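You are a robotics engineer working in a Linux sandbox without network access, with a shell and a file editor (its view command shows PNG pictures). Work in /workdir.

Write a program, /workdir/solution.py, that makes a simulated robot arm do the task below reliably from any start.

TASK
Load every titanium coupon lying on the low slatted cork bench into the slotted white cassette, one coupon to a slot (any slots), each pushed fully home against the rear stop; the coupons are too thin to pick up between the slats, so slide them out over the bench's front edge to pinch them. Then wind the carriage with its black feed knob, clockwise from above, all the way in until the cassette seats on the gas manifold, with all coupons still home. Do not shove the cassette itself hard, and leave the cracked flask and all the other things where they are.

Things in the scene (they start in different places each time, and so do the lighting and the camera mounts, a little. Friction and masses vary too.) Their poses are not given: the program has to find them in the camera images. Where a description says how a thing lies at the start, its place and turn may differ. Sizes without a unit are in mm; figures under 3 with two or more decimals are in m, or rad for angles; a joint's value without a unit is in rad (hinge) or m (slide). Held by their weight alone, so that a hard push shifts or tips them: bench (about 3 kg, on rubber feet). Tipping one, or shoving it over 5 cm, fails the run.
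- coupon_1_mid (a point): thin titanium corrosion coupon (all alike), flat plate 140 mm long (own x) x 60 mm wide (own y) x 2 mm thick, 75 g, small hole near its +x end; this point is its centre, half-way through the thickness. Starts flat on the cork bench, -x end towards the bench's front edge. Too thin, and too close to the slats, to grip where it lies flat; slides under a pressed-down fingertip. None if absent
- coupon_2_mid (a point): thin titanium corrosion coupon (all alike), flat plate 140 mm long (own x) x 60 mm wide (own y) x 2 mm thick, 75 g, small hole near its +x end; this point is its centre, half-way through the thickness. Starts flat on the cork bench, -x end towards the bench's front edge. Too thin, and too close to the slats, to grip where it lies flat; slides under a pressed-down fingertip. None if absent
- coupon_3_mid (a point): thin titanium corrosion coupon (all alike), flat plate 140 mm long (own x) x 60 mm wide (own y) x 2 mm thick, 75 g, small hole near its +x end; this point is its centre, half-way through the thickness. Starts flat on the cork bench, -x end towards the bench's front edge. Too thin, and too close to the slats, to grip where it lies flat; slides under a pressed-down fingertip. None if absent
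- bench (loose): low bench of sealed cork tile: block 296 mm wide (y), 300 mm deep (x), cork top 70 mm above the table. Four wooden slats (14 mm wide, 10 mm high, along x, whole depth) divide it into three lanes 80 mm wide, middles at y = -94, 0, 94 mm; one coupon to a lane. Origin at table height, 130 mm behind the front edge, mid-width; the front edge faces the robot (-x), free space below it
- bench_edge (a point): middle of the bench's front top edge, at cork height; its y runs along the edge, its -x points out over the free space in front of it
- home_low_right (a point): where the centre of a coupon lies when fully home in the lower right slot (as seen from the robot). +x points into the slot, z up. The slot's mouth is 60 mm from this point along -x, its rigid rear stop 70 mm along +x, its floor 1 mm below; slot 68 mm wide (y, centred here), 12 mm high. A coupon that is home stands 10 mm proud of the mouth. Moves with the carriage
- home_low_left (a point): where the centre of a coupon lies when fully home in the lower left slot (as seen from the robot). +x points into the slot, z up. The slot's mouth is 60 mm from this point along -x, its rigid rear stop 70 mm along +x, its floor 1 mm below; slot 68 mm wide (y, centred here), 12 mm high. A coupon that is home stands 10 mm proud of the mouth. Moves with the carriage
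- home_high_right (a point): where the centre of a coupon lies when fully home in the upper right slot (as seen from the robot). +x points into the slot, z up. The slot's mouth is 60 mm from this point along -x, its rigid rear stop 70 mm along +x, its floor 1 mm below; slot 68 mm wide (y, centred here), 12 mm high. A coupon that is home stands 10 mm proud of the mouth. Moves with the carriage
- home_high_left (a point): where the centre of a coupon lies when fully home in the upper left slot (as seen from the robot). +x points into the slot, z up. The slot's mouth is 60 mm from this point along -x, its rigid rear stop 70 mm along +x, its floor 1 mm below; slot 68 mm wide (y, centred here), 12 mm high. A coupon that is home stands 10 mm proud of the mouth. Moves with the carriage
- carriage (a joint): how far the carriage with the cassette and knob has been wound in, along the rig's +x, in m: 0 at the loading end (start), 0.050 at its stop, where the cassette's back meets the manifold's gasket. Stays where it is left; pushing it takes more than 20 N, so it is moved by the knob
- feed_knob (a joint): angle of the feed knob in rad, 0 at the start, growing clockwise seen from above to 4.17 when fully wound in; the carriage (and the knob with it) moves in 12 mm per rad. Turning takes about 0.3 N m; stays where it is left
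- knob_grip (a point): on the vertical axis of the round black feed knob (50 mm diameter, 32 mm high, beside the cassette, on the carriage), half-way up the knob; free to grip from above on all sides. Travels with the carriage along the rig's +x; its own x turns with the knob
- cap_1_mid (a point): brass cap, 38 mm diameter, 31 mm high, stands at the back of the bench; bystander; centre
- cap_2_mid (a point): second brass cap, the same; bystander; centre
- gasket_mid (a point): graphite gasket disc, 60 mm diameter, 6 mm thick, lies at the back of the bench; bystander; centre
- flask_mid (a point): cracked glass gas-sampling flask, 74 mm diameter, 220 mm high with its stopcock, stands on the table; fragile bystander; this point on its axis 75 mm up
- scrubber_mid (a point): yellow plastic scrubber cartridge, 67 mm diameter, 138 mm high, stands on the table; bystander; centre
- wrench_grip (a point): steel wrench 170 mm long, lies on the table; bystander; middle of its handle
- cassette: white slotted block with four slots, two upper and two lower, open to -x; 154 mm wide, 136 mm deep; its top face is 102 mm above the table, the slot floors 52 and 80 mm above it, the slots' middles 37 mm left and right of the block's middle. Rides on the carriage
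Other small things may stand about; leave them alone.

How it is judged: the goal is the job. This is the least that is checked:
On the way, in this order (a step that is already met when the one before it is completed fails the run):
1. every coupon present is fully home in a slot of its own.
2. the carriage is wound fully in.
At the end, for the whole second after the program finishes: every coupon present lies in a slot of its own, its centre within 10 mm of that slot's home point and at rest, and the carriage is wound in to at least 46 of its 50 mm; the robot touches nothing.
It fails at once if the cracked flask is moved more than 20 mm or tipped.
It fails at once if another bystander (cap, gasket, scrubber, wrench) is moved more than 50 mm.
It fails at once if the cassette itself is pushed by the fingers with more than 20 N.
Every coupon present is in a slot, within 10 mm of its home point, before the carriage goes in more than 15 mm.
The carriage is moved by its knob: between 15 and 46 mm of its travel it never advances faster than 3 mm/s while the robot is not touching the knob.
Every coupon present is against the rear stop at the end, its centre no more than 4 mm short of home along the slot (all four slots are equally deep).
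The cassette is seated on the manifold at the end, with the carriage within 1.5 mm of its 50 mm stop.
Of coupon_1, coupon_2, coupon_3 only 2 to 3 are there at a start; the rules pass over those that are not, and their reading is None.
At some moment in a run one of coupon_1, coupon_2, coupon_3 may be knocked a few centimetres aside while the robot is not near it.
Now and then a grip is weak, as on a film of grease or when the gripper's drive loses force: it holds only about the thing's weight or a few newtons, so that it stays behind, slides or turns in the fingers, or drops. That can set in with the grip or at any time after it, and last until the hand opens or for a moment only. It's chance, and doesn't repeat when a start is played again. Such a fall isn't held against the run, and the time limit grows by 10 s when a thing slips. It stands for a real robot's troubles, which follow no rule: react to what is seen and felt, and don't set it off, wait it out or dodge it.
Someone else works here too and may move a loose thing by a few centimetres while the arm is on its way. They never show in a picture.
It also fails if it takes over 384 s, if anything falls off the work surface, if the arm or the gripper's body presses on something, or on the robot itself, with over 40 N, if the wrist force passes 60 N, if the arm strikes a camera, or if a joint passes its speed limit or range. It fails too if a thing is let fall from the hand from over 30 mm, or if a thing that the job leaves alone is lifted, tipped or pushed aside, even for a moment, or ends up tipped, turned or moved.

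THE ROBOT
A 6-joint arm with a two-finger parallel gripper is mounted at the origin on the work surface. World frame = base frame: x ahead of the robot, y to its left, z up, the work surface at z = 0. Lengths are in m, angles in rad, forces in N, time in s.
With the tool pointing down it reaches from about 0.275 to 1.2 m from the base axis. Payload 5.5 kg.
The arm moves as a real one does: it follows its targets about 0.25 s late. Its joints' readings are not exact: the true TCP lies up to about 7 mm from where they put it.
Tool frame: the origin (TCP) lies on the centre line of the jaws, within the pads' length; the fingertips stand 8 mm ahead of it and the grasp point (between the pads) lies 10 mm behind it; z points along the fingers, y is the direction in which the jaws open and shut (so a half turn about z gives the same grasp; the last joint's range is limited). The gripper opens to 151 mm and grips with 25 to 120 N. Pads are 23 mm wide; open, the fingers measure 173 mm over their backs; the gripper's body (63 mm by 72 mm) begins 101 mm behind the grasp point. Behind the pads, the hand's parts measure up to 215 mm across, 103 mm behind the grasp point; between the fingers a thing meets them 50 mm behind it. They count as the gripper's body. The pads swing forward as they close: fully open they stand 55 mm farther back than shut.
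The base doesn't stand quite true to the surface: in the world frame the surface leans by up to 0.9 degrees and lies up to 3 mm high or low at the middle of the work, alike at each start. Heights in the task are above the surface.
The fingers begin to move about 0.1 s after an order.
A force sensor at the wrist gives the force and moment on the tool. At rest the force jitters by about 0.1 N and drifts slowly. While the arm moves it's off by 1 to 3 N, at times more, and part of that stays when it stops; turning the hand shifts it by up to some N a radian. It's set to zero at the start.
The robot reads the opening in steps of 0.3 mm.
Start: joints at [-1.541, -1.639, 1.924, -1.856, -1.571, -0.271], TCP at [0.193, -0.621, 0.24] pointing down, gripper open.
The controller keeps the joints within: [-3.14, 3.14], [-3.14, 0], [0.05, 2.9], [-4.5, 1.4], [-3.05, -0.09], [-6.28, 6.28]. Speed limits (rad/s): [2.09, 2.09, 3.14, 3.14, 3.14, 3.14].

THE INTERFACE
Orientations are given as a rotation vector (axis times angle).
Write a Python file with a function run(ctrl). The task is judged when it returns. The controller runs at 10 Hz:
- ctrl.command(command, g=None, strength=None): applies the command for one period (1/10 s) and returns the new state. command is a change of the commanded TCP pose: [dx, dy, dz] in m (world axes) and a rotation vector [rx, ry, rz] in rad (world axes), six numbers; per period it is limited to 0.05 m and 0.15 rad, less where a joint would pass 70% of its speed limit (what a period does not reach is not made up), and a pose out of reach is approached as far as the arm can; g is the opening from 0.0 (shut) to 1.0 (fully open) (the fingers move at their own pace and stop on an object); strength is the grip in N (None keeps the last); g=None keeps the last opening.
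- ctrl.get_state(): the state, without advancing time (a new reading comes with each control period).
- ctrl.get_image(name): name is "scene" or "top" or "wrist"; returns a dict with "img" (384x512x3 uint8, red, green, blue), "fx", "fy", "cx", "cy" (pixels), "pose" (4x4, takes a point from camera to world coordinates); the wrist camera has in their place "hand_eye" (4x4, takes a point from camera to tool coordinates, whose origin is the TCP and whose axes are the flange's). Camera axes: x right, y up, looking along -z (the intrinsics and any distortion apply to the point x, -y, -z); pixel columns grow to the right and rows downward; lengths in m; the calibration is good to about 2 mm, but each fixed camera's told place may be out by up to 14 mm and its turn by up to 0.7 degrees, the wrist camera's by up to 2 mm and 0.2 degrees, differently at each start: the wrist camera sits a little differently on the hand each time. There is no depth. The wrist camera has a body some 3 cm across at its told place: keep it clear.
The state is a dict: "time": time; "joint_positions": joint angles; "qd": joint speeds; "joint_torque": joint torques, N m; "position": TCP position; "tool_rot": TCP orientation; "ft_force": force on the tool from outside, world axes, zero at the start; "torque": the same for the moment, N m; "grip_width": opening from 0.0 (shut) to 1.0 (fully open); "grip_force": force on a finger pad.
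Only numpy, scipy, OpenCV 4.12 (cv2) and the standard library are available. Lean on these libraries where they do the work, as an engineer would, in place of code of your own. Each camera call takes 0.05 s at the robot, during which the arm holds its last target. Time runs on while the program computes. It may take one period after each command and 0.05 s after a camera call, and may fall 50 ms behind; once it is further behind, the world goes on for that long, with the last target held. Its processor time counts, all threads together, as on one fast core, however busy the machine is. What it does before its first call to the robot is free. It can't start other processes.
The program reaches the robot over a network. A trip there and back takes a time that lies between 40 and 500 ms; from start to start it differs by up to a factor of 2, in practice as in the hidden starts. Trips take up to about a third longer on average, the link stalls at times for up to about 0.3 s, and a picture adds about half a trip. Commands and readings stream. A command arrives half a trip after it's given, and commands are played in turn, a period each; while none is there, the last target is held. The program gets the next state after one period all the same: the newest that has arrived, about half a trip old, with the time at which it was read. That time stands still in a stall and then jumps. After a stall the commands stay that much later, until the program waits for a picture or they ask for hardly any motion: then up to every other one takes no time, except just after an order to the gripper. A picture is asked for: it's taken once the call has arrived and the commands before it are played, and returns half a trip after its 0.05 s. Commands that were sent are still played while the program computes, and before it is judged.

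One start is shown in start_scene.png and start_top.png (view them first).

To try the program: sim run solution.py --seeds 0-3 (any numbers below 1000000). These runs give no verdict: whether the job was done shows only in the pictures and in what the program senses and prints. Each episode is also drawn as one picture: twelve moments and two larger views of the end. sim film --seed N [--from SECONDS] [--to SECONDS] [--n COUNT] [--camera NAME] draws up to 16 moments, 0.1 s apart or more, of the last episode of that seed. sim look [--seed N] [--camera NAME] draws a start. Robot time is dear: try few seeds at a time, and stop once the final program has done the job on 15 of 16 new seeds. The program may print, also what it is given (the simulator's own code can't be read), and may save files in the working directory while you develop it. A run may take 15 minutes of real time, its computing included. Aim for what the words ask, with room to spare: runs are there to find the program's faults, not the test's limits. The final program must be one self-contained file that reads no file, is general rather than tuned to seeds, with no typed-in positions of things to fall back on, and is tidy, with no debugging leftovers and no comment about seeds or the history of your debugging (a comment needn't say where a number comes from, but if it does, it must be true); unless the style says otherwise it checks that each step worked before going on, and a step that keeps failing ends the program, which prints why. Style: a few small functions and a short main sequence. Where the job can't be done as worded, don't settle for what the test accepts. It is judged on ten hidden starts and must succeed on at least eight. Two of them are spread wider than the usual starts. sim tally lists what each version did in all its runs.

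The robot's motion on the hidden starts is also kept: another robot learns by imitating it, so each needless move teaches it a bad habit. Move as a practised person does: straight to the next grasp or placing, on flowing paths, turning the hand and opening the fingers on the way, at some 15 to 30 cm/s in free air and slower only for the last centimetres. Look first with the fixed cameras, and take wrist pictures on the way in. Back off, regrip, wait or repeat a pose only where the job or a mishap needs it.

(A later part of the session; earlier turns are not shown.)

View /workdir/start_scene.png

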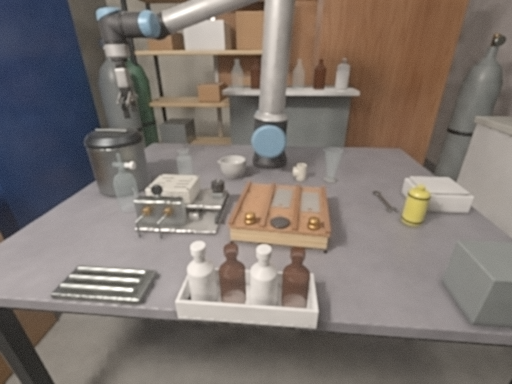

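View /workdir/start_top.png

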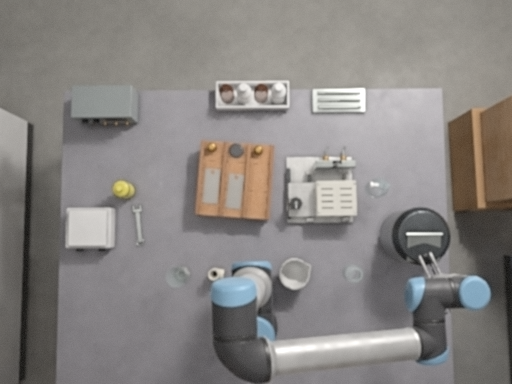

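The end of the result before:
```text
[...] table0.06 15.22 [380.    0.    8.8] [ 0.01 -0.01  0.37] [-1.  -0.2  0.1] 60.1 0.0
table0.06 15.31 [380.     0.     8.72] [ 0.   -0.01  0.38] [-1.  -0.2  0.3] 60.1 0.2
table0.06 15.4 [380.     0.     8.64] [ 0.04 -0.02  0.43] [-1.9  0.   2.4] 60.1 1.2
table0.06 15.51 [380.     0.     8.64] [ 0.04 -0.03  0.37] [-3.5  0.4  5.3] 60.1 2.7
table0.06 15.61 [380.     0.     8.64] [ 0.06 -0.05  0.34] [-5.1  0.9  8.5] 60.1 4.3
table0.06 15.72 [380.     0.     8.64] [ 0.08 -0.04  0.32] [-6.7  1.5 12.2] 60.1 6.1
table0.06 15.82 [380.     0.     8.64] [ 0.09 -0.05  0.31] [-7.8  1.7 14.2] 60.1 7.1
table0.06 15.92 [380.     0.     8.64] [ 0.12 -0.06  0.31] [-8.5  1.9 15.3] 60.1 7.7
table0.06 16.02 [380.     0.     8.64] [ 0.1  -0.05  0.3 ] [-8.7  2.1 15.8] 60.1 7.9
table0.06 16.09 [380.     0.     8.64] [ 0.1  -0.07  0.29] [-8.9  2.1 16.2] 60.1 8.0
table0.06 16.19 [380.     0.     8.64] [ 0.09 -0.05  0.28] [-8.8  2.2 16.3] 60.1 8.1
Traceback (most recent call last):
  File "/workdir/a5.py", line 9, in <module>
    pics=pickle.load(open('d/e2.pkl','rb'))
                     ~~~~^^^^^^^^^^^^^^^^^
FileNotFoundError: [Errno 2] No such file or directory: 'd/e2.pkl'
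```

```bash
cd /workdir; python3 - <<'E'
s=open('e2.py').read()
a=s.index("    def touch");b=s.index("    dn=")
s=s[:a]+'''    def touch(d,lead,F,n=80):
        s=wait(6)
        for i in range(n):
            s=step(cur+np.r_[d,0,0]*((s['position']-cur[:3])@d+lead))
            if s['grip_force']>F: break
        s=wait(8);print(tag,cur,s['position'],s['ft_force'],s['grip_width']*151)
'''+s[b:]
a=s.index("    move([.38,0,.2");b=s.index("    cp=")
s=s[:a]+s[b:]
s=s.replace("move([.38,0,.14,0,0],1,.03);move(sh(cp,.03,0,.04),1.2)","move(sh(cp,-.05,0,.2),3,.03);move(sh(cp,.03,0,.04),1)")
s=s.replace("touch(dn,.0008,3,120)","touch(dn,.0006,1,120)").replace(",.001,3,120)",",.001,1.5,120)")
s=s.replace("q[2]=cur[2]+np.clip((log[-1][2]['ft_force'][2]-f0-8)*.000004,-.00005,.0002)","q[2]=log[-1][2]['position'][2]-.0004").replace("range(1,41)","range(1,21)").replace("i/40","i/20")
open('e2.py','w').write(s)
E
sim run e2.py --seeds 0; python3 a5.py
```

View /workdir/m.png

```text
seed 0: ran (49.91 s)
  peaks (forces smoothed over 0.04 s; joint_speed as a share of its limit): {'wrist_N': 24.91, 'joint_speed': 0.26}
  printed:
    ['press'] [ 0.5645 -0.1255  0.0831 -0.1573  0.    ] [ 0.5648 -0.1256  0.0835] [-4.939   1.7498 10.3088] 29.89259283819629
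    ['push'] [ 0.4433  0.1229  0.0862 -0.179   0.2   ] [0.4427 0.123  0.0861] [-19.1951   1.6434  16.143 ] 20.114641909814328
seed 0 drawn, picture: /workdir/pics/film_5_0.png
1 run
press 5.58 [ 564.53 -125.5    88.  ] [-0.38 -0.03 20.63] [-1.1 -0.1  0.5] 29.9 0.0
press 5.72 [ 564.53 -125.5    88.  ] [-0.11 -0.03 11.3 ] [ 0.3 -0.9  0.3] 29.9 0.0
press 5.83 [ 564.53 -125.5    88.  ] [-0.09  0.    6.25] [-0.6 -0.3 -0.4] 29.9 0.0
press 5.92 [ 564.53 -125.5    88.  ] [-0.08  0.01  3.13] [-0.2 -0.2  0.3] 29.9 0.0
press 6.02 [ 564.53 -125.5    88.  ] [-0.06  0.01  1.6 ] [-0.6  0.2 -0.1] 29.9 0.0
press 6.12 [ 564.53 -125.5    88.  ] [-0.02  0.03  0.73] [-0.7  0.2 -0.4] 29.9 0.0
press 6.22 [ 564.53 -125.5    88.13] [-0.02  0.01  0.19] [-0.7 -0.2 -0.4] 29.9 0.0
press 6.31 [ 564.53 -125.5    87.72] [-0.   -0.02  0.47] [-0.7 -0.  -0.4] 29.9 0.0
press 6.42 [ 564.53 -125.5    87.59] [ 0.01 -0.01  0.5 ] [-0.5  0.1 -0.4] 29.9 0.0
press 6.52 [ 564.53 -125.5    87.49] [ 0.   -0.    0.57] [-0.5  0.  -0.2] 29.9 0.0
press 6.59 [ 564.53 -125.5    87.46] [ 0.01 -0.02  0.56] [-0.5  0.1 -0.4] 29.9 0.0
press 6.72 [ 564.53 -125.5    87.42] [ 0.01 -0.01  0.41] [-0.5  0.1 -0.2] 29.9 0.0
press 6.81 [ 564.53 -125.5    87.24] [ 0.01 -0.01  0.49] [-0.5  0.  -0.3] 29.9 0.0
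press 6.92 [ 564.53 -125.5    87.12] [0.01 0.   0.47] [-0.8  0.2 -0.2] 29.9 0.0
press 7.03 [ 564.53 -125.5    87.  ] [ 0.   -0.02  0.52] [-0.6  0.2 -0.3] 29.9 0.0
press 7.12 [ 564.53 -125.5    86.92] [ 0.02 -0.03  0.52] [-0.8  0.2 -0.2] 29.9 0.0
press 7.21 [ 564.53 -125.5    86.84] [ 0.01 -0.04  0.5 ] [-0.8  0.3 -0.2] 29.9 0.0
press 7.32 [ 564.53 -125.5    86.73] [ 0.01 -0.03  0.47] [-0.6  0.3 -0.3] 29.9 0.0
press 7.42 [ 564.53 -125.5    86.6 ] [ 0.01 -0.03  0.49] [-0.7  0.3 -0.4] 29.9 0.0
press 7.53 [ 564.53 -125.5    86.49] [ 0.01 -0.01  0.49] [-0.5  0.2 -0.3] 29.9 0.0
press 7.62 [ 564.53 -125.5    86.37] [ 0.01 -0.02  0.52] [-0.5  0.3 -0.3] 29.9 0.0
press 7.71 [ 564.53 -125.5    86.3 ] [-0.   -0.01  0.49] [-0.5  0.3 -0.3] 29.9 0.0
press 7.82 [ 564.53 -125.5    86.19] [ 0.03 -0.03  0.5 ] [-0.3  0.5 -0.3] 29.9 0.0
press 7.92 [ 564.53 -125.5    86.1 ] [ 0.01 -0.    0.46] [-0.4  0.6 -0.2] 29.9 0.0
press 7.97 [ 564.53 -125.5    85.96] [ 0.01 -0.02  0.56] [-0.4  0.2 -0.3] 29.9 0.0
press 8.12 [ 564.53 -125.5    85.92] [-0.01 -0.04  0.43] [-0.4  0.3 -0.2] 29.9 0.0
press 8.21 [ 564.53 -125.5    85.74] [0.02 0.   0.53] [-0.4  0.4 -0.1] 29.9 0.0
press 8.31 [ 564.53 -125.5    85.67] [ 0.01 -0.03  0.49] [-0.5  0.2 -0.1] 29.9 0.0
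press 8.41 [ 564.53 -125.5    85.56] [ 0.03 -0.01  0.51] [-0.5  0.1 -0.1] 29.9 0.0
press 8.53 [ 564.53 -125.5    85.47] [ 0.02 -0.01  0.48] [-0.5  0.3 -0.1] 29.9 0.0
press 8.62 [ 564.53 -125.5    85.35] [-0.01 -0.02  0.48] [-0.4 -0.  -0.2] 29.9 0.0
press 8.71 [ 564.53 -125.5    85.23] [-0.   -0.01  0.51] [-0.4 -0.  -0. ] 29.9 0.0
press 8.82 [ 564.53 -125.5    85.14] [ 0.01 -0.02  0.48] [-0.5  0.2 -0.2] 29.9 0.0
press 8.92 [ 564.53 -125.5    85.02] [ 0.   -0.01  0.51] [-0.5  0.1 -0. ] 29.9 0.0
press 8.99 [ 564.53 -125.5    84.93] [-0.   -0.02  0.51] [-0.5  0.   0.1] 29.9 0.0
press 9.12 [ 564.53 -125.5    84.84] [-0.   -0.    0.45] [-0.6  0.1  0.1] 29.9 0.0
press 9.19 [ 564.53 -125.5    84.69] [ 0.01 -0.01  0.54] [-0.6 -0.1  0. ] 29.9 0.0
press 9.32 [ 564.53 -125.5    84.64] [-0.   -0.02  0.45] [-0.6  0.  -0.1] 29.9 0.0
press 9.39 [ 564.53 -125.5    84.48] [ 0.02 -0.02  0.55] [-0.7  0.1  0. ] 29.9 0.0
press 9.51 [ 564.53 -125.5    84.44] [ 0.01 -0.    0.47] [-0.5  0.  -0.2] 29.9 0.0
press 9.62 [ 564.53 -125.5    84.31] [ 0.02 -0.02  0.49] [-0.4 -0.1  0.1] 29.9 0.0
press 9.71 [ 564.53 -125.5    84.2 ] [ 0.02 -0.01  0.49] [-0.6 -0.1 -0.1] 29.9 0.0
press 9.82 [ 564.53 -125.5    84.09] [ 0.01 -0.02  0.48] [-0.5 -0.2 -0.1] 29.9 0.0
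press 9.93 [ 564.53 -125.5    83.97] [ 0.03 -0.01  0.51] [-0.4 -0.2  0. ] 29.9 0.0
press 9.99 [ 564.53 -125.5    83.88] [ 0.   -0.02  0.52] [-0.7 -0.2  0.1] 29.9 0.0
press 10.12 [ 564.53 -125.5    83.8 ] [ 0.01 -0.01  0.47] [-0.4 -0.3  0.1] 29.9 0.0
press 10.22 [ 564.53 -125.5    83.66] [-0.01 -0.03  0.49] [-0.7 -0.2  0.1] 29.9 0.0
press 10.31 [ 564.53 -125.5    83.56] [ 0.02 -0.01  0.52] [-0.6 -0.4  0. ] 29.9 0.0
press 10.42 [ 564.53 -125.5    83.48] [ 0.01 -0.    0.48] [-0.6 -0.3  0.3] 29.9 0.0
press 10.53 [ 564.53 -125.5    83.36] [ 0.   -0.02  0.49] [-0.6 -0.2  0.1] 29.9 0.0
press 10.62 [ 564.53 -125.5    83.24] [0.   0.01 0.48] [-0.6 -0.2  0.2] 29.9 0.0
press 10.7 [ 564.53 -125.5    83.13] [ 0.01 -0.02  0.54] [-0.7 -0.   1.3] 29.9 0.5
press 10.82 [ 564.53 -125.5    83.07] [ 0.04 -0.03  0.57] [-2.3  0.5  3.8] 29.9 1.8
press 10.92 [ 564.53 -125.5    83.07] [ 0.07 -0.04  0.55] [-2.7  0.8  5.6] 29.9 2.7
press 11.03 [ 564.53 -125.5    83.07] [ 0.11 -0.07  0.47] [-3.6  1.2  7.6] 29.9 3.7
press 11.12 [ 564.53 -125.5    83.07] [ 0.16 -0.08  0.46] [-4.1  1.4  8.8] 29.9 4.4
press 11.18 [ 564.53 -125.5    83.07] [ 0.18 -0.11  0.47] [-4.4  1.5  9.2] 29.9 4.6
press 11.31 [ 564.53 -125.5    83.07] [ 0.21 -0.12  0.46] [-4.6  1.6  9.8] 29.9 4.9
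press 11.43 [ 564.53 -125.5    83.07] [ 0.18 -0.12  0.42] [-4.7  1.7 10.2] 29.9 5.1
press 11.53 [ 564.53 -125.5    83.07] [ 0.21 -0.13  0.45] [-4.9  1.7 10.4] 29.9 5.1
press 11.62 [ 564.53 -125.5    83.07] [ 0.24 -0.14  0.46] [-4.9  1.7 10.3] 29.9 5.1
slide 11.69 [ 560.53 -124.81   83.14] [ 4.21 -0.83  0.38] [-5.   1.8 10.5] 29.9 5.2
slide 11.82 [ 556.53 -124.12   83.12] [ 8.21 -1.54  0.42] [-4.8  1.8 10.6] 29.9 5.2
slide 11.91 [ 552.54 -123.43   83.14] [12.19 -2.23  0.4 ] [-3.8  1.5  9.7] 29.9 4.7
slide 12.02 [ 548.54 -122.74   83.14] [15.4  -2.83  0.44] [ 1.5 -0.9  3.1] 29.9 1.8
slide 12.11 [ 544.54 -122.05   83.18] [17.32 -3.18  0.41] [ 1.7 -0.6  3.7] 29.9 1.9
slide 12.22 [ 540.54 -121.36   83.2 ] [17.7  -3.28  0.46] [ 1.4 -0.4  4. ] 29.9 1.9
slide 12.28 [ 536.54 -120.66   83.25] [19.61 -3.58  0.39] [1.2 0.  3.5] 29.9 2.0
slide 12.43 [ 532.55 -119.97   83.24] [18.3  -3.38  0.48] [1.  0.1 3.8] 29.9 2.0
slide 12.5 [ 528.55 -119.28   83.32] [19.38 -3.58  0.43] [1.8 0.3 4. ] 29.9 2.1
slide 12.62 [ 524.55 -118.59   83.36] [18.77 -3.46  0.43] [ 1.4 -0.   4.6] 29.9 2.1
slide 12.72 [ 520.55 -117.9    83.39] [18.47 -3.43  0.44] [ 1.7 -0.5  4.5] 29.9 2.2
slide 12.8 [ 516.56 -117.21   83.42] [19.47 -3.61  0.43] [1.6 0.1 4.2] 29.9 2.2
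slide 12.91 [ 512.56 -116.52   83.45] [19.15 -3.54  0.45] [ 1.7 -0.8  3.9] 29.9 2.2
slide 13.03 [ 508.56 -115.83   83.5 ] [18.47 -3.43  0.43] [ 2.  -1.4  4.2] 29.9 2.2
slide 13.12 [ 504.56 -115.14   83.54] [18.8  -3.49  0.42] [ 1.2 -0.   4.5] 29.9 2.2
slide 13.19 [ 500.56 -114.45   83.56] [19.82 -3.68  0.46] [ 1.7 -0.2  4.6] 29.9 2.2
slide 13.3 [ 496.57 -113.76   83.62] [19.49 -3.62  0.44] [ 2.1 -1.   3.7] 29.9 2.2
slide 13.43 [ 492.57 -113.07   83.66] [18.47 -3.44  0.42] [1.5 0.3 4.9] 29.9 2.2
slide 13.53 [ 488.57 -112.38   83.68] [18.49 -3.45  0.46] [1.1 0.2 4.3] 29.9 2.3
slide 13.61 [ 484.57 -111.69   83.74] [19.16 -3.58  0.43] [ 1.7 -0.5  4.1] 29.9 2.3
slide 13.72 [ 484.57 -111.69   83.74] [14.82 -2.82  0.46] [ 1.5 -0.2  4.1] 29.9 2.3
slide 13.82 [ 484.57 -111.69   83.74] [10.85 -2.14  0.53] [ 1.4 -1.   4.3] 29.9 2.3
slide 13.93 [ 484.57 -111.69   83.74] [ 6.61 -1.42  0.57] [ 1.  -0.9  4.9] 29.9 2.4
slide 14.02 [ 484.57 -111.69   83.74] [ 3.97 -0.95  0.6 ] [ 1.1 -0.3  4.9] 29.9 2.4
slide 14.12 [ 484.57 -111.69   83.74] [ 2.24 -0.66  0.62] [ 1.6 -0.2  4.9] 29.9 2.5
slide 14.22 [ 484.57 -111.69   83.74] [ 1.44 -0.52  0.63] [ 1.8 -0.2  4.9] 29.9 2.5
pinch 17.07 [414.15 -96.68  69.74] [ 0.01 -0.01  0.13] [-0.6 -0.3 -0.2] 77.9 0.0
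pinch 17.16 [414.15 -96.68  69.74] [-0.   -0.    0.07] [-0.7 -0.1 -0. ] 77.9 0.0
pinch 17.27 [414.15 -96.68  69.74] [ 0.01 -0.02  0.04] [-0.5 -0.1 -0.3] 75.4 0.0
pinch 17.37 [414.15 -96.68  69.74] [ 0.02 -0.02  0.04] [-0.   0.8 -0. ] 59.8 6.0
pinch 17.44 [414.15 -96.68  69.74] [ 0.04 -0.05  0.07] [-1.8  0.2  1.9] 57.8 41.7
pinch 17.57 [414.15 -96.68  69.74] [ 0.05 -0.07  0.1 ] [-1.9  0.2  1.8] 57.8 41.8
pinch 17.64 [414.15 -96.68  69.74] [ 0.03 -0.07  0.09] [-1.8  0.1  1.9] 57.8 41.8
pinch 17.75 [414.15 -96.68  69.74] [ 0.03 -0.05  0.09] [-1.9  0.2  1.9] 57.8 41.8
pinch 17.86 [414.15 -96.68  69.74] [ 0.03 -0.07  0.08] [-1.8  0.2  1.8] 57.8 41.8
pinch 17.96 [414.15 -96.68  69.74] [ 0.03 -0.06  0.08] [-1.8  0.1  1.8] 57.8 41.8
pinch 18.05 [414.15 -96.68  69.74] [ 0.05 -0.06  0.09] [-1.8  0.1  1.9] 57.8 41.8
pinch 18.15 [414.15 -96.68  69.74] [ 0.05 -0.08  0.11] [-1.8  0.1  2. ] 57.8 41.8
pinch 18.25 [414.15 -96.68  69.74] [ 0.03 -0.05  0.08] [-1.9  0.1  2. ] 57.8 41.8
pinch 18.33 [414.15 -96.68  69.74] [ 0.03 -0.05  0.08] [-1.8  0.1  1.9] 57.8 41.8
pinch 18.38 [414.15 -96.68  69.74] [ 0.02 -0.05  0.07] [-1.9  0.2  2. ] 57.8 41.8
pinch 18.57 [414.15 -96.68  69.74] [ 0.04 -0.05  0.09] [-1.9  0.2  2. ] 57.8 41.8
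insert 24.06 [342.9  141.1   86.24] [ 0.12 -0.05  1.2 ] [-0.3 -0.3  1.6] 57.8 42.5
insert 24.06 [343.54 140.99  86.24] [-0.51  0.07  1.2 ] [-0.3 -0.3  1.6] 57.8 42.5
insert 24.37 [344.57 140.8   86.24] [-1.52  0.23  0.39] [-0.1 -0.6  2.3] 57.8 42.5
insert 24.47 [345.94 140.55  86.24] [-2.88  0.49  0.35] [-0.5 -0.8  2.3] 57.8 42.5
insert 24.5 [347.61 140.25  86.24] [-4.53  0.78  0.3 ] [-0.8 -0.8  1.9] 57.8 42.5
insert 24.67 [349.49 139.91  86.24] [-5.88  1.04  0.13] [-2.2  0.4  2.2] 57.8 42.5
insert 24.73 [351.5  139.55  86.24] [-7.43  1.34  0.12] [-2.8  0.4  2.3] 57.8 42.5
insert 24.86 [353.56 139.17  86.24] [-8.01  1.45  0.14] [-1.9  0.4  2.2] 57.8 42.5
insert 24.94 [355.57 138.81  86.24] [-8.84  1.6   0.15] [-2.3  0.6  2. ] 57.8 42.5
insert 25.05 [357.45 138.47  86.24] [-8.93  1.64  0.16] [-2.1  0.1  2. ] 57.8 42.5
insert 25.16 [359.11 138.17  86.24] [-8.6   1.56  0.15] [-2.3 -0.2  2.3] 57.8 42.5
insert 25.26 [360.49 137.92  86.24] [-8.05  1.47  0.15] [-2.2 -0.4  2.4] 57.8 42.6
insert 25.37 [361.52 137.73  86.24] [-6.95  1.27  0.17] [-2.5  0.3  2.9] 57.8 42.6
insert 25.45 [362.15 137.62  86.24] [-6.01  1.09  0.18] [-2.2  0.3  2.4] 57.8 42.6
insert 25.56 [362.37 137.58  86.24] [-4.39  0.8   0.15] [-2.3  0.3  2.5] 57.8 42.6
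insert 25.67 [363.14 137.44  86.24] [-3.56  0.65  0.16] [-2.6  0.2  3.1] 57.8 42.6
insert 25.77 [365.43 137.02  86.24] [-4.71  0.85  0.16] [-2.4  0.4  3.7] 57.8 42.6
insert 25.78 [369.13 136.35  86.24] [-8.24  1.51  0.16] [-2.5  0.5  3.4] 57.8 42.6
insert 25.78 [374.09 135.46  86.24] [-13.2    2.4    0.16] [-2.5  0.5  3.4] 57.8 42.6
insert 26.06 [380.08 134.37  86.24] [-16.87   3.07   0.16] [-2.7  0.1  3.5] 57.8 42.6
insert 26.12 [386.85 133.15  86.24] [-22.88   4.13   0.15] [-2.2  0.   3.3] 57.8 42.6
insert 26.23 [394.09 131.84  86.24] [-28.43   5.16   0.15] [-3.1  0.1  3. ] 57.8 42.6
insert 26.34 [401.5  130.5   86.24] [-32.76   5.94   0.18] [-2.9 -0.2  2.7] 57.8 42.7
insert 26.46 [408.74 129.19  86.24] [-35.11   6.36   0.21] [-3.   0.   3.1] 57.8 42.7
insert 26.55 [415.51 127.96  86.24] [-37.     6.72   0.23] [-3.   0.6  3. ] 57.8 42.8
insert 26.67 [421.5  126.88  86.24] [-35.78   6.51   0.28] [-3.3  1.2  4.1] 57.8 42.9
insert 26.73 [426.45 125.98  86.24] [-36.82   6.7    0.29] [-4.2 -0.2  4.1] 57.8 43.0
insert 26.82 [430.16 125.31  86.24] [-33.59   6.11   0.3 ] [-5.3 -0.1  4.5] 57.8 43.2
insert 26.91 [432.44 124.9   86.24] [-30.04   5.48   0.32] [-4.9  1.4  4.8] 57.8 43.4
insert 26.92 [433.22 124.76  86.24] [-30.23   5.51   0.32] [-4.7  1.2  4.8] 57.8 43.4
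insert 27.16 [433.22 124.76  86.24] [-14.88   2.72   0.24] [-7.   0.3  7.2] 57.8 44.5
insert 27.25 [433.22 124.76  86.24] [-10.31   1.9    0.19] [-8.1  1.   7.5] 57.8 45.2
insert 27.37 [433.22 124.76  86.24] [-6.24  1.15  0.06] [-10.4   1.6   8.8] 57.8 46.1
insert 27.45 [433.22 124.76  86.24] [-4.14  0.8  -0.02] [-11.3   1.9  10.4] 57.8 46.6
rel 27.93 [433.22 124.76  85.86] [-0.86  0.22  0.15] [-14.8   2.2  11.3] 57.8 47.9
rel 27.98 [433.22 124.76  84.86] [-0.8   0.2   1.16] [-14.    2.1  10.5] 57.8 47.9
rel 28.11 [433.22 124.76  83.62] [-0.76  0.19  2.37] [-14.2   2.3  10.8] 57.8 47.9
rel 28.23 [433.22 124.76  82.62] [-0.67  0.18  3.21] [-14.1   2.2  11.4] 57.8 48.1
rel 28.32 [433.22 124.76  82.24] [-0.55  0.17  3.28] [-13.    2.2  12.1] 57.8 48.3
rel 28.4 [433.22 124.76  82.24] [-0.31  0.12  2.84] [-11.4   1.7  13.2] 57.8 48.7
rel 28.42 [433.22 124.76  82.24] [-0.26  0.11  2.73] [-11.6   1.7  13.3] 57.8 48.8
rel 28.42 [433.22 124.76  82.24] [-0.26  0.11  2.73] [-11.6   1.7  13.3] 57.8 48.8
rel 28.73 [433.22 124.76  82.24] [ 0.03 -0.    0.55] [-0.7  0.3  0.1] 73.5 0.0
rel 28.82 [433.22 124.76  82.24] [ 0.   -0.02  0.25] [-0.7  0.2 -0.2] 74.9 0.0
rel 28.93 [433.22 124.76  82.24] [-0.01 -0.01  0.11] [-0.5  0.4 -0.1] 74.9 0.0
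rel 29.02 [430.29 125.29  82.24] [ 2.93 -0.54  0.06] [-0.6  0.5  0.1] 74.9 0.0
rel 29.13 [422.1  126.77  82.24] [11.1  -2.03  0.02] [-0.7  0.2  0.1] 74.9 0.0
rel 29.23 [410.27 128.91  82.24] [22.97 -4.16  0.04] [-0.6  0.  -0.1] 74.9 0.0
rel 29.3 [397.13 131.29  82.24] [35.76 -6.46  0.04] [-0.5  0.1  0.1] 74.9 0.0
rel 29.42 [385.29 133.43  82.24] [45.   -8.15  0.06] [-0.  -0.4  0.5] 74.9 0.0
rel 29.53 [377.1  134.91  82.24] [46.43 -8.42  0.12] [-0.5  1.4 -1.3] 74.9 0.0
rel 29.63 [374.18 135.44  82.24] [40.29 -7.3   0.21] [-0.6  0.2 -1.9] 74.9 0.0
rel 29.68 [374.18 135.44  82.24] [35.05 -6.33  0.27] [-0.9  0.2 -1.2] 74.9 0.0
rel 29.83 [374.18 135.44  82.24] [19.12 -3.44  0.3 ] [-0.5  0.8 -0.2] 74.9 0.0
rel 29.94 [374.18 135.44  82.24] [10.23 -1.82  0.24] [-0.9  0.7 -0.6] 74.9 0.0
rel 30.01 [374.18 135.44  82.24] [ 6.53 -1.14  0.14] [-0.7  0.2 -0.6] 74.9 0.0
rel 30.48 [374.18 135.44  82.39] [ 0.21 -0.06 -0.14] [-0.2  0.  -0. ] 74.9 0.0
rel 30.6 [374.18 135.44  82.83] [ 0.09 -0.02 -0.56] [-0.1 -0.2  0. ] 74.9 0.0
rel 30.72 [374.18 135.44  83.48] [ 0.05 -0.03 -1.21] [-0.3  0.1 -0.1] 74.9 0.0
rel 30.82 [374.18 135.44  84.24] [ 0.07 -0.04 -1.92] [ 0.1 -0.2 -0. ] 62.0 0.0
rel 30.92 [374.18 135.44  85.01] [ 0.13 -0.06 -2.48] [ 0.  -0.4 -0. ] 46.1 0.0
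rel 31.02 [374.18 135.44  85.66] [ 0.13 -0.05 -2.79] [-0.2 -0.1 -0.1] 29.9 0.0
rel 31.09 [374.18 135.44  86.09] [ 0.06 -0.05 -2.91] [-0.3 -0.4  0.1] 20.4 0.0
rel 31.19 [374.18 135.44  86.24] [ 0.09 -0.06 -2.41] [-0.4  0.1  0. ] 20.1 0.0
push 31.31 [374.72 135.34  86.24] [-0.52  0.07 -1.69] [-0.1  0.5 -0.8] 20.1 0.0
push 31.41 [376.33 135.05  86.24] [-2.2   0.39 -1.12] [-0.8 -0.1  0.1] 20.1 0.0
push 31.48 [378.92 134.58  86.24] [-4.75  0.85 -0.68] [-1.3 -0.1  0.4] 20.1 0.0
push 31.61 [382.4  133.95  86.24] [-8.16  1.49 -0.38] [-1.2  0.  -0. ] 20.1 0.0
push 31.71 [386.6  133.19  86.24] [-11.75   2.12  -0.27] [-1.2  0.1 -0.3] 20.1 0.0
push 31.81 [391.35 132.34  86.24] [-15.1    2.71  -0.1 ] [-0.8  0.   0.2] 20.1 0.0
push 31.82 [396.43 131.42  86.24] [-20.03   3.61  -0.08] [-0.4  0.1  0.1] 20.1 0.0
push 31.99 [401.62 130.48  86.24] [-20.82   3.76  -0.01] [-0.7  0.1 -0.2] 20.1 0.0
push 32.09 [406.7  129.56  86.24] [-22.33   4.05   0.03] [-0.7  0.2 -0.5] 20.1 0.0
push 32.21 [411.45 128.7   86.24] [-23.12   4.18   0.04] [-0.9 -0.  -0.3] 20.1 0.1
push 32.32 [415.65 127.94  86.24] [-23.21   4.2    0.03] [-0.7 -0.5 -1.1] 20.1 0.1
push 32.4 [419.12 127.31  86.24] [-23.03   4.17   0.05] [-0.9  0.5 -0.2] 20.1 0.1
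push 32.49 [421.72 126.84  86.24] [-21.35   3.88   0.04] [-0.8  1.  -0. ] 20.1 0.1
push 32.61 [423.33 126.55  86.24] [-17.41   3.15   0.07] [-1.1 -0.9  0.1] 20.1 0.1
push 32.7 [423.87 126.45  86.24] [-13.82   2.5    0.06] [-0.4  0.3  0.2] 20.1 0.1
push 32.8 [423.87 126.45  86.24] [-9.76  1.76  0.05] [-1.  -0.2  0. ] 20.1 0.1
push 32.89 [423.87 126.45  86.24] [-6.58  1.17  0.03] [-0.7 -0.4 -0.3] 20.1 0.1
push 32.99 [423.87 126.45  86.24] [-3.87  0.71  0.03] [-1.1 -0.3 -0.1] 20.1 0.1
push 33.11 [423.87 126.45  86.24] [-1.85  0.31 -0.  ] [-0.6  0.4  0. ] 20.1 0.1
push 33.17 [423.87 126.45  86.24] [-1.23  0.21 -0.  ] [-0.4  0.3 -0. ] 20.1 0.1
push 33.3 [423.87 126.45  86.24] [-0.5   0.08 -0.02] [-0.6  0.2 -0.2] 20.1 0.1
push 33.42 [424.36 126.36  86.24] [-0.73  0.12 -0.04] [-0.7  0.1 -0.1] 20.1 0.1
push 33.51 [424.62 126.32  86.24] [-0.87  0.15 -0.02] [-0.8  0.3 -0. ] 20.1 0.1
push 33.56 [424.73 126.29  86.24] [-0.94  0.15 -0.  ] [-0.7  0.1 -0.1] 20.1 0.1
push 33.7 [424.78 126.29  86.24] [-0.8   0.13 -0.03] [-0.6  0.2 -0.1] 20.1 0.1
push 33.82 [424.96 126.25  86.24] [-0.69  0.1  -0.01] [-0.5  0.1 -0.1] 20.1 0.1
push 33.89 [425.26 126.2   86.24] [-0.83  0.14 -0.01] [-0.7 -0.   0. ] 20.1 0.1
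push 34.01 [425.41 126.17  86.24] [-0.82  0.14 -0.01] [-0.8 -0.1 -0. ] 20.1 0.1
push 34.12 [425.58 126.14  86.24] [-0.83  0.14 -0.02] [-0.8  0.1 -0.1] 20.1 0.1
push 34.21 [425.74 126.11  86.24] [-0.83  0.15 -0.05] [-0.9  0.1 -0.1] 20.1 0.1
push 34.31 [425.89 126.09  86.24] [-0.77  0.14 -0.03] [-0.9  0.1 -0.2] 20.1 0.1
push 34.39 [426.1  126.05  86.24] [-0.83  0.13 -0.03] [-0.9 -0.1 -0.2] 20.1 0.1
push 34.39 [426.26 126.02  86.24] [-0.99  0.16 -0.03] [-0.9 -0.1 -0.2] 20.1 0.1
push 34.58 [426.26 126.02  86.24] [-0.64  0.1  -0.01] [-0.8 -0.2 -0.1] 20.1 0.1
push 34.71 [426.6  125.96  86.24] [-0.77  0.13 -0.  ] [-0.8 -0.   0.1] 20.1 0.1
push 34.77 [426.82 125.92  86.24] [-0.88  0.16  0.01] [-0.6  0.2  0.2] 20.1 0.1
push 34.89 [426.92 125.9   86.24] [-0.86  0.15 -0.03] [-0.7  0.2  0. ] 20.1 0.1
push 35.02 [427.04 125.88  86.24] [-0.8   0.14 -0.02] [-0.7 -0.  -0.3] 20.1 0.1
push 35.12 [427.23 125.84  86.24] [-0.79  0.14 -0.03] [-0.4 -0.1 -0.2] 20.1 0.1
push 35.19 [427.42 125.81  86.24] [-0.83  0.12 -0.01] [-0.7 -0.  -0.2] 20.1 0.1
push 35.3 [427.58 125.78  86.24] [-0.83  0.12 -0.03] [-1. -0. -0.] 20.1 0.1
push 35.42 [427.74 125.75  86.24] [-0.78  0.12 -0.01] [-0.9 -0.1 -0.3] 20.1 0.1
push 35.5 [427.94 125.71  86.24] [-0.86  0.14 -0.01] [-0.8 -0.2 -0.1] 20.1 0.1
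push 35.61 [428.07 125.69  86.24] [-0.8   0.11 -0.01] [-0.9 -0.3 -0.2] 20.1 0.1
push 35.72 [428.26 125.66  86.24] [-0.82  0.13 -0.03] [-0.9 -0.1 -0.3] 20.1 0.1
push 35.76 [428.42 125.63  86.24] [-0.92  0.15 -0.04] [-0.6 -0.1 -0.3] 20.1 0.1
push 35.9 [428.48 125.62  86.24] [-0.72  0.12 -0.01] [-1.1 -0.3  0. ] 20.1 0.1
push 35.99 [428.75 125.57  86.24] [-0.81  0.14  0.  ] [-1.  -0.3 -0. ] 20.1 0.1
push 36.08 [428.92 125.54  86.24] [-0.84  0.12 -0.01] [-1.  -0.1  0.2] 20.1 0.1
push 36.21 [429.07 125.51  86.24] [-0.81  0.13 -0.03] [-0.9 -0.4 -0. ] 20.1 0.1
push 36.3 [429.24 125.48  86.24] [-0.85  0.14 -0.02] [-0.8 -0.1 -0.1] 20.1 0.1
push 36.42 [429.38 125.45  86.24] [-0.78  0.13 -0.01] [-1.1  0.1 -0.2] 20.1 0.1
push 36.51 [429.58 125.42  86.24] [-0.85  0.13 -0.05] [-0.8 -0.2 -0.2] 20.1 0.1
push 36.58 [429.72 125.39  86.24] [-0.84  0.15 -0.01] [-0.9 -0.   0. ] 20.1 0.1
push 36.69 [429.87 125.36  86.24] [-0.8   0.13 -0.02] [-0.9  0.2 -0.3] 20.1 0.1
push 36.79 [430.06 125.33  86.24] [-0.82  0.14 -0.01] [-1.   0.1 -0.1] 20.1 0.1
push 36.92 [430.22 125.3   86.24] [-0.78  0.14 -0.01] [-0.8  0.1 -0. ] 20.1 0.1
push 37.01 [430.42 125.27  86.24] [-0.83  0.14 -0.01] [-0.7  0.1 -0.1] 20.1 0.1
push 37.08 [430.57 125.24  86.24] [-0.89  0.14 -0.03] [-0.9 -0.1 -0.1] 20.1 0.1
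push 37.18 [430.67 125.22  86.24] [-0.81  0.12 -0.04] [-0.9 -0.1 -0.1] 20.1 0.1
push 37.32 [430.85 125.19  86.24] [-0.77  0.12 -0.04] [-0.9 -0.3 -0. ] 20.1 0.1
push 37.39 [431.07 125.15  86.24] [-0.84  0.15 -0.02] [-0.9 -0.4 -0.1] 20.1 0.1
push 37.5 [431.22 125.12  86.24] [-0.8   0.14 -0.02] [-0.6 -0.5 -0.1] 20.1 0.1
push 37.56 [431.4  125.09  86.24] [-0.92  0.15 -0.03] [-0.7 -0.2 -0.1] 20.1 0.1
push 37.69 [431.47 125.08  86.24] [-0.77  0.13 -0.02] [-0.9 -0.4 -0. ] 20.1 0.1
push 37.82 [431.68 125.04  86.24] [-0.75  0.12 -0.01] [-0.9 -0.3  0. ] 20.1 0.1
push 37.89 [431.91 125.    86.24] [-0.87  0.15 -0.03] [-0.8 -0.4  0.2] 20.1 0.1
push 38.02 [432.03 124.97  86.24] [-0.81  0.13 -0.05] [-1.  -0.2 -0.1] 20.1 0.1
push 38.1 [432.21 124.94  86.24] [-0.83  0.13 -0.01] [-0.8 -0.3  0.2] 20.1 0.1
push 38.22 [432.36 124.91  86.24] [-0.79  0.13 -0.01] [-0.8 -0.6  0. ] 20.1 0.1
push 38.32 [432.56 124.88  86.24] [-0.82  0.14 -0.01] [-0.6 -0.2 -0.1] 20.1 0.1
push 38.42 [432.73 124.85  86.24] [-0.82  0.14 -0.01] [-0.7 -0.5  0. ] 20.1 0.1
push 38.51 [432.9  124.82  86.24] [-0.85  0.14 -0.02] [-0.7 -0.5 -0.1] 20.1 0.1
push 38.61 [433.04 124.79  86.24] [-0.8   0.14 -0.01] [-0.8 -0.3 -0.2] 20.1 0.1
push 38.71 [433.23 124.76  86.24] [-0.82  0.14 -0.02] [-0.6 -0.1 -0.2] 20.1 0.1
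push 38.81 [433.4  124.73  86.24] [-0.81  0.13 -0.01] [-0.7 -0.2 -0.3] 20.1 0.1
push 38.81 [433.58 124.69  86.24] [-0.99  0.16 -0.01] [-0.7 -0.2 -0.3] 20.1 0.1
push 38.97 [433.58 124.69  86.24] [-0.74  0.11 -0.02] [-0.5 -0.  -0.3] 20.1 0.1
push 39.09 [433.83 124.65  86.24] [-0.77  0.11 -0.02] [-0.7  0.2 -0.2] 20.1 0.1
push 39.21 [434.04 124.61  86.24] [-0.78  0.14 -0.02] [-0.8  0.1 -0.2] 20.1 0.1
push 39.31 [434.24 124.57  86.24] [-0.85  0.15 -0.01] [-0.7  0.1 -0.3] 20.1 0.1
push 39.42 [434.38 124.55  86.24] [-0.86  0.12 -0.04] [-0.8  0.1 -0.2] 20.1 0.1
push 39.51 [434.51 124.53  86.24] [-0.81  0.14 -0.  ] [-0.9  0.1 -0.4] 20.1 0.1
push 39.61 [434.68 124.49  86.24] [-0.81  0.13 -0.04] [-0.6  0.4 -0.1] 20.1 0.1
push 39.7 [434.86 124.46  86.24] [-0.81  0.12 -0.02] [-0.6  0.2 -0.1] 20.1 0.1
push 39.82 [435.03 124.43  86.24] [-0.8   0.14 -0.02] [-0.9  0.1  0. ] 20.1 0.1
push 39.92 [435.22 124.4   86.24] [-0.8   0.14  0.  ] [-0.6  0.3 -0.1] 20.1 0.1
push 40.01 [435.4  124.36  86.24] [-0.87  0.15 -0.03] [-0.8  0.3 -0.2] 20.1 0.1
push 40.11 [435.52 124.34  86.24] [-0.81  0.12 -0.03] [-0.8  0.2 -0.3] 20.1 0.1
push 40.2 [435.7  124.31  86.24] [-0.83  0.16 -0.03] [-0.7  0.4 -0.2] 20.1 0.1
push 40.32 [435.85 124.28  86.24] [-0.75  0.13  0.  ] [-0.8  0.2 -0.3] 20.1 0.1
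push 40.36 [436.08 124.24  86.24] [-0.94  0.15 -0.04] [-0.7  0.3 -0.3] 20.1 0.1
push 40.5 [436.13 124.23  86.24] [-0.75  0.11 -0.02] [-0.7  0.2 -0.2] 20.1 0.1
push 40.59 [436.37 124.19  86.24] [-0.85  0.15 -0.04] [-0.8  0.4 -0.3] 20.1 0.1
push 40.69 [436.5  124.17  86.24] [-0.8   0.13 -0.02] [-0.8  0.3  0. ] 20.1 0.1
push 40.8 [436.69 124.13  86.24] [-0.8   0.13 -0.  ] [-0.9  0.4 -0.2] 20.1 0.1
push 40.92 [436.88 124.1   86.24] [-0.82  0.14 -0.02] [-0.9  0.5 -0.1] 20.1 0.1
push 41.01 [437.04 124.07  86.24] [-0.84  0.14 -0.03] [-1.1  0.5 -0.1] 20.1 0.1
push 41.07 [437.19 124.04  86.24] [-0.9   0.13 -0.04] [-1.   0.4 -0.1] 20.1 0.1
push 41.19 [437.28 124.02  86.24] [-0.75  0.13 -0.01] [-0.9  0.4 -0.2] 20.1 0.1
push 41.31 [437.51 123.98  86.24] [-0.79  0.13 -0.01] [-0.7  0.4 -0.2] 20.1 0.1
push 41.38 [437.71 123.95  86.24] [-0.88  0.14 -0.03] [-0.7  0.3 -0.3] 20.1 0.1
push 41.48 [437.82 123.93  86.24] [-0.83  0.14 -0.02] [-0.7  0.5 -0.3] 20.1 0.1
push 41.61 [437.98 123.9   86.24] [-0.8   0.13 -0.02] [-0.7  0.5 -0.3] 20.1 0.1
push 41.71 [438.17 123.86  86.24] [-0.79  0.13  0.  ] [-0.9  0.4 -0.4] 20.1 0.1
push 41.81 [438.36 123.83  86.24] [-0.83  0.12 -0.03] [-1.   0.5 -0.5] 20.1 0.1
push 41.9 [438.53 123.8   86.24] [-0.87  0.14 -0.05] [-0.8  0.2 -0.2] 20.1 0.1
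push 42.01 [438.64 123.78  86.24] [-0.77  0.13  0.  ] [-0.8  0.3 -0.3] 20.1 0.1
push 42.1 [438.86 123.74  86.24] [-0.85  0.15 -0.02] [-0.8  0.3 -0.4] 20.1 0.1
push 42.2 [439.   123.71  86.24] [-0.83  0.16 -0.04] [-0.7  0.5 -0.5] 20.1 0.1
push 42.32 [439.15 123.69  86.24] [-0.77  0.13 -0.02] [-0.7  0.1 -0.5] 20.1 0.1
push 42.41 [439.36 123.65  86.24] [-0.84  0.14 -0.03] [-0.8  0.2 -0.5] 20.1 0.1
push 42.52 [439.51 123.62  86.24] [-0.8   0.13 -0.02] [-0.8  0.2 -0.3] 20.1 0.1
push 42.61 [439.7  123.59  86.24] [-0.84  0.14 -0.03] [-0.9  0.1 -0.2] 20.1 0.1
push 42.71 [439.84 123.56  86.24] [-0.82  0.15 -0.03] [-0.7  0.  -0.2] 20.1 0.1
push 42.81 [440.01 123.53  86.24] [-0.82  0.14 -0.03] [-0.5  0.3 -0.4] 20.1 0.1
push 42.91 [440.17 123.5   86.24] [-0.8   0.13 -0.03] [-0.7  0.3 -0.5] 20.1 0.1
push 43.01 [440.35 123.47  86.24] [-0.83  0.13 -0.04] [-0.9  0.2 -0.3] 20.1 0.1
push 43.11 [440.51 123.44  86.24] [-0.79  0.13 -0.01] [-0.8  0.3 -0.3] 20.1 0.1
push 43.21 [440.71 123.4   86.24] [-0.84  0.13 -0.03] [-0.7  0.1 -0.3] 20.1 0.1
push 43.31 [440.85 123.38  86.24] [-0.82  0.14 -0.02] [-0.6 -0.1 -0.2] 20.1 0.1
push 43.42 [441.02 123.35  86.24] [-0.8   0.14 -0.02] [-0.8  0.2 -0.4] 20.1 0.1
push 43.5 [441.2  123.32  86.24] [-0.85  0.14 -0.03] [-0.7  0.3 -0.3] 20.1 0.1
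push 43.62 [441.34 123.29  86.24] [-0.77  0.13 -0.02] [-0.7  0.2 -0.3] 20.1 0.1
push 43.67 [441.55 123.25  86.24] [-0.89  0.15 -0.03] [-0.8  0.2 -0.1] 20.1 0.1
push 43.81 [441.64 123.24  86.24] [-0.77  0.12 -0.02] [-0.9  0.1 -0.2] 20.1 0.1
push 43.88 [441.86 123.2   86.24] [-0.88  0.15 -0.03] [-0.8  0.1 -0.3] 20.1 0.1
push 44.01 [441.97 123.18  86.24] [-0.76  0.12 -0.01] [-0.9  0.  -0.3] 20.1 0.1
push 44.1 [442.2  123.13  86.24] [-0.85  0.14 -0.03] [-0.8 -0.1 -0.3] 20.1 0.1
push 44.22 [442.34 123.11  86.24] [-0.77  0.13 -0.03] [-0.7  0.  -0.5] 20.1 0.1
push 44.31 [442.55 123.07  86.24] [-0.82  0.13 -0.02] [-0.8  0.2 -0.3] 20.1 0.1
push 44.36 [442.72 123.04  86.24] [-0.88  0.15 -0.02] [-1.1 -0.  -0.6] 20.1 0.1
push 44.48 [442.83 123.02  86.24] [-0.76  0.11 -0.02] [-0.9  0.1 -0.6] 20.1 0.1
push 44.61 [443.06 122.98  86.24] [-0.78  0.13 -0.04] [-2.   0.   0.4] 20.1 0.6
push 44.7 [443.26 122.94  86.24] [-0.89  0.14 -0.07] [-4.4  0.5  2.2] 20.1 1.7
push 44.81 [443.26 122.94  86.24] [-0.79  0.13 -0.08] [-7.4  0.8  5.2] 20.1 3.3
push 44.92 [443.26 122.94  86.24] [-0.71  0.13 -0.12] [-11.3   1.3   8.8] 20.1 5.3
push 45.02 [443.26 122.94  86.24] [-0.65  0.12 -0.15] [-14.7   1.3  12.3] 20.1 7.1
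push 45.11 [443.26 122.94  86.24] [-0.59  0.11 -0.14] [-17.    1.5  14.1] 20.1 8.2
push 45.21 [443.26 122.94  86.24] [-0.57  0.13 -0.16] [-18.1   1.5  15.3] 20.1 8.8
push 45.32 [443.26 122.94  86.24] [-0.54  0.09 -0.16] [-18.7   1.7  15.7] 20.1 9.1
push 45.4 [443.26 122.94  86.24] [-0.56  0.1  -0.17] [-19.    1.6  16.1] 20.1 9.2
push 45.52 [443.26 122.94  86.24] [-0.55  0.09 -0.16] [-19.2   1.6  16.1] 20.1 9.3
push 45.56 [443.26 122.94  86.24] [-0.54  0.1  -0.17] [-19.2   1.6  16.2] 20.1 9.3
push 45.71 [443.26 122.94  86.24] [-0.55  0.1  -0.18] [-19.3   1.7  16.3] 20.1 9.3
push 45.77 [443.26 122.94  86.24] [-0.53  0.1  -0.16] [-19.3   1.7  16.2] 20.1 9.3
push 45.91 [443.26 122.94  86.24] [-0.54  0.11 -0.16] [-19.1   1.5  16.3] 20.1 9.3
push 46.38 [441.38 123.28  86.24] [ 1.34 -0.24 -0.16] [-19.3   1.6  16.3] 20.1 9.3
push 46.47 [436.46 124.17  86.24] [ 6.26 -1.13 -0.16] [-19.1   1.7  16.3] 20.1 9.3
push 46.58 [430.38 125.27  86.24] [12.28 -2.22 -0.17] [-17.    1.6  14.5] 20.1 8.3
push 46.68 [425.46 126.16  86.24] [16.71 -2.98 -0.03] [-1.  -0.1 -0.1] 20.1 0.2
push 46.77 [423.58 126.5   86.24] [16.99 -3.08  0.06] [-0.7  0.1  0.3] 20.1 0.0
push 46.86 [423.2  127.49  88.76] [14.04 -3.48 -2.46] [ 0.2  0.7 -0.3] 20.1 0.0
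push 46.95 [422.12 130.36  96.05] [11.09 -5.61 -9.76] [-0.6  0.8 -0.9] 20.1 0.0
push 47.08 [420.43 134.82 107.42] [  7.91  -9.13 -21.07] [-1.3 -0.1  0.2] 20.1 0.0
push 47.18 [418.3  140.45 121.74] [  7.28 -13.86 -34.37] [-0.8 -0.2 -0.9] 20.1 0.0
push 47.27 [415.95 146.68 137.62] [  8.03 -18.67 -47.28] [-1.2  0.3 -0.9] 20.1 0.0
push 47.39 [413.59 152.92 153.5 ] [  8.66 -21.69 -55.51] [-0.5  0.3 -0.8] 20.1 0.0
push 47.48 [411.46 158.55 167.82] [  9.37 -23.7  -60.74] [-1.  -0.1 -0.9] 20.1 0.0
push 47.58 [409.77 163.01 179.19] [  9.52 -23.65 -60.73] [-0.9 -1.4 -0.9] 20.1 0.0
push 47.66 [408.69 165.88 186.49] [  9.05 -21.93 -56.38] [-0.8 -0.8 -1.4] 20.1 0.0
push 47.78 [408.32 166.87 189.  ] [  6.9  -15.87 -40.85] [ 0.5  0.6 -0.1] 20.1 0.0
push 47.88 [408.32 166.87 189.  ] [  4.91 -10.66 -27.46] [ 1.3  2.6 -1.2] 20.1 0.0
push 47.99 [408.32 166.87 189.  ] [  3.09  -6.1  -15.66] [0.9 0.7 0.7] 20.1 0.0
push 48.07 [408.32 166.87 189.  ] [ 2.1  -3.85 -9.83] [-0.3  0.3 -0.1] 20.1 0.0
push 48.19 [408.32 166.87 189.  ] [ 1.04 -1.66 -4.08] [-0.4 -0.3 -0.2] 20.1 0.0
```

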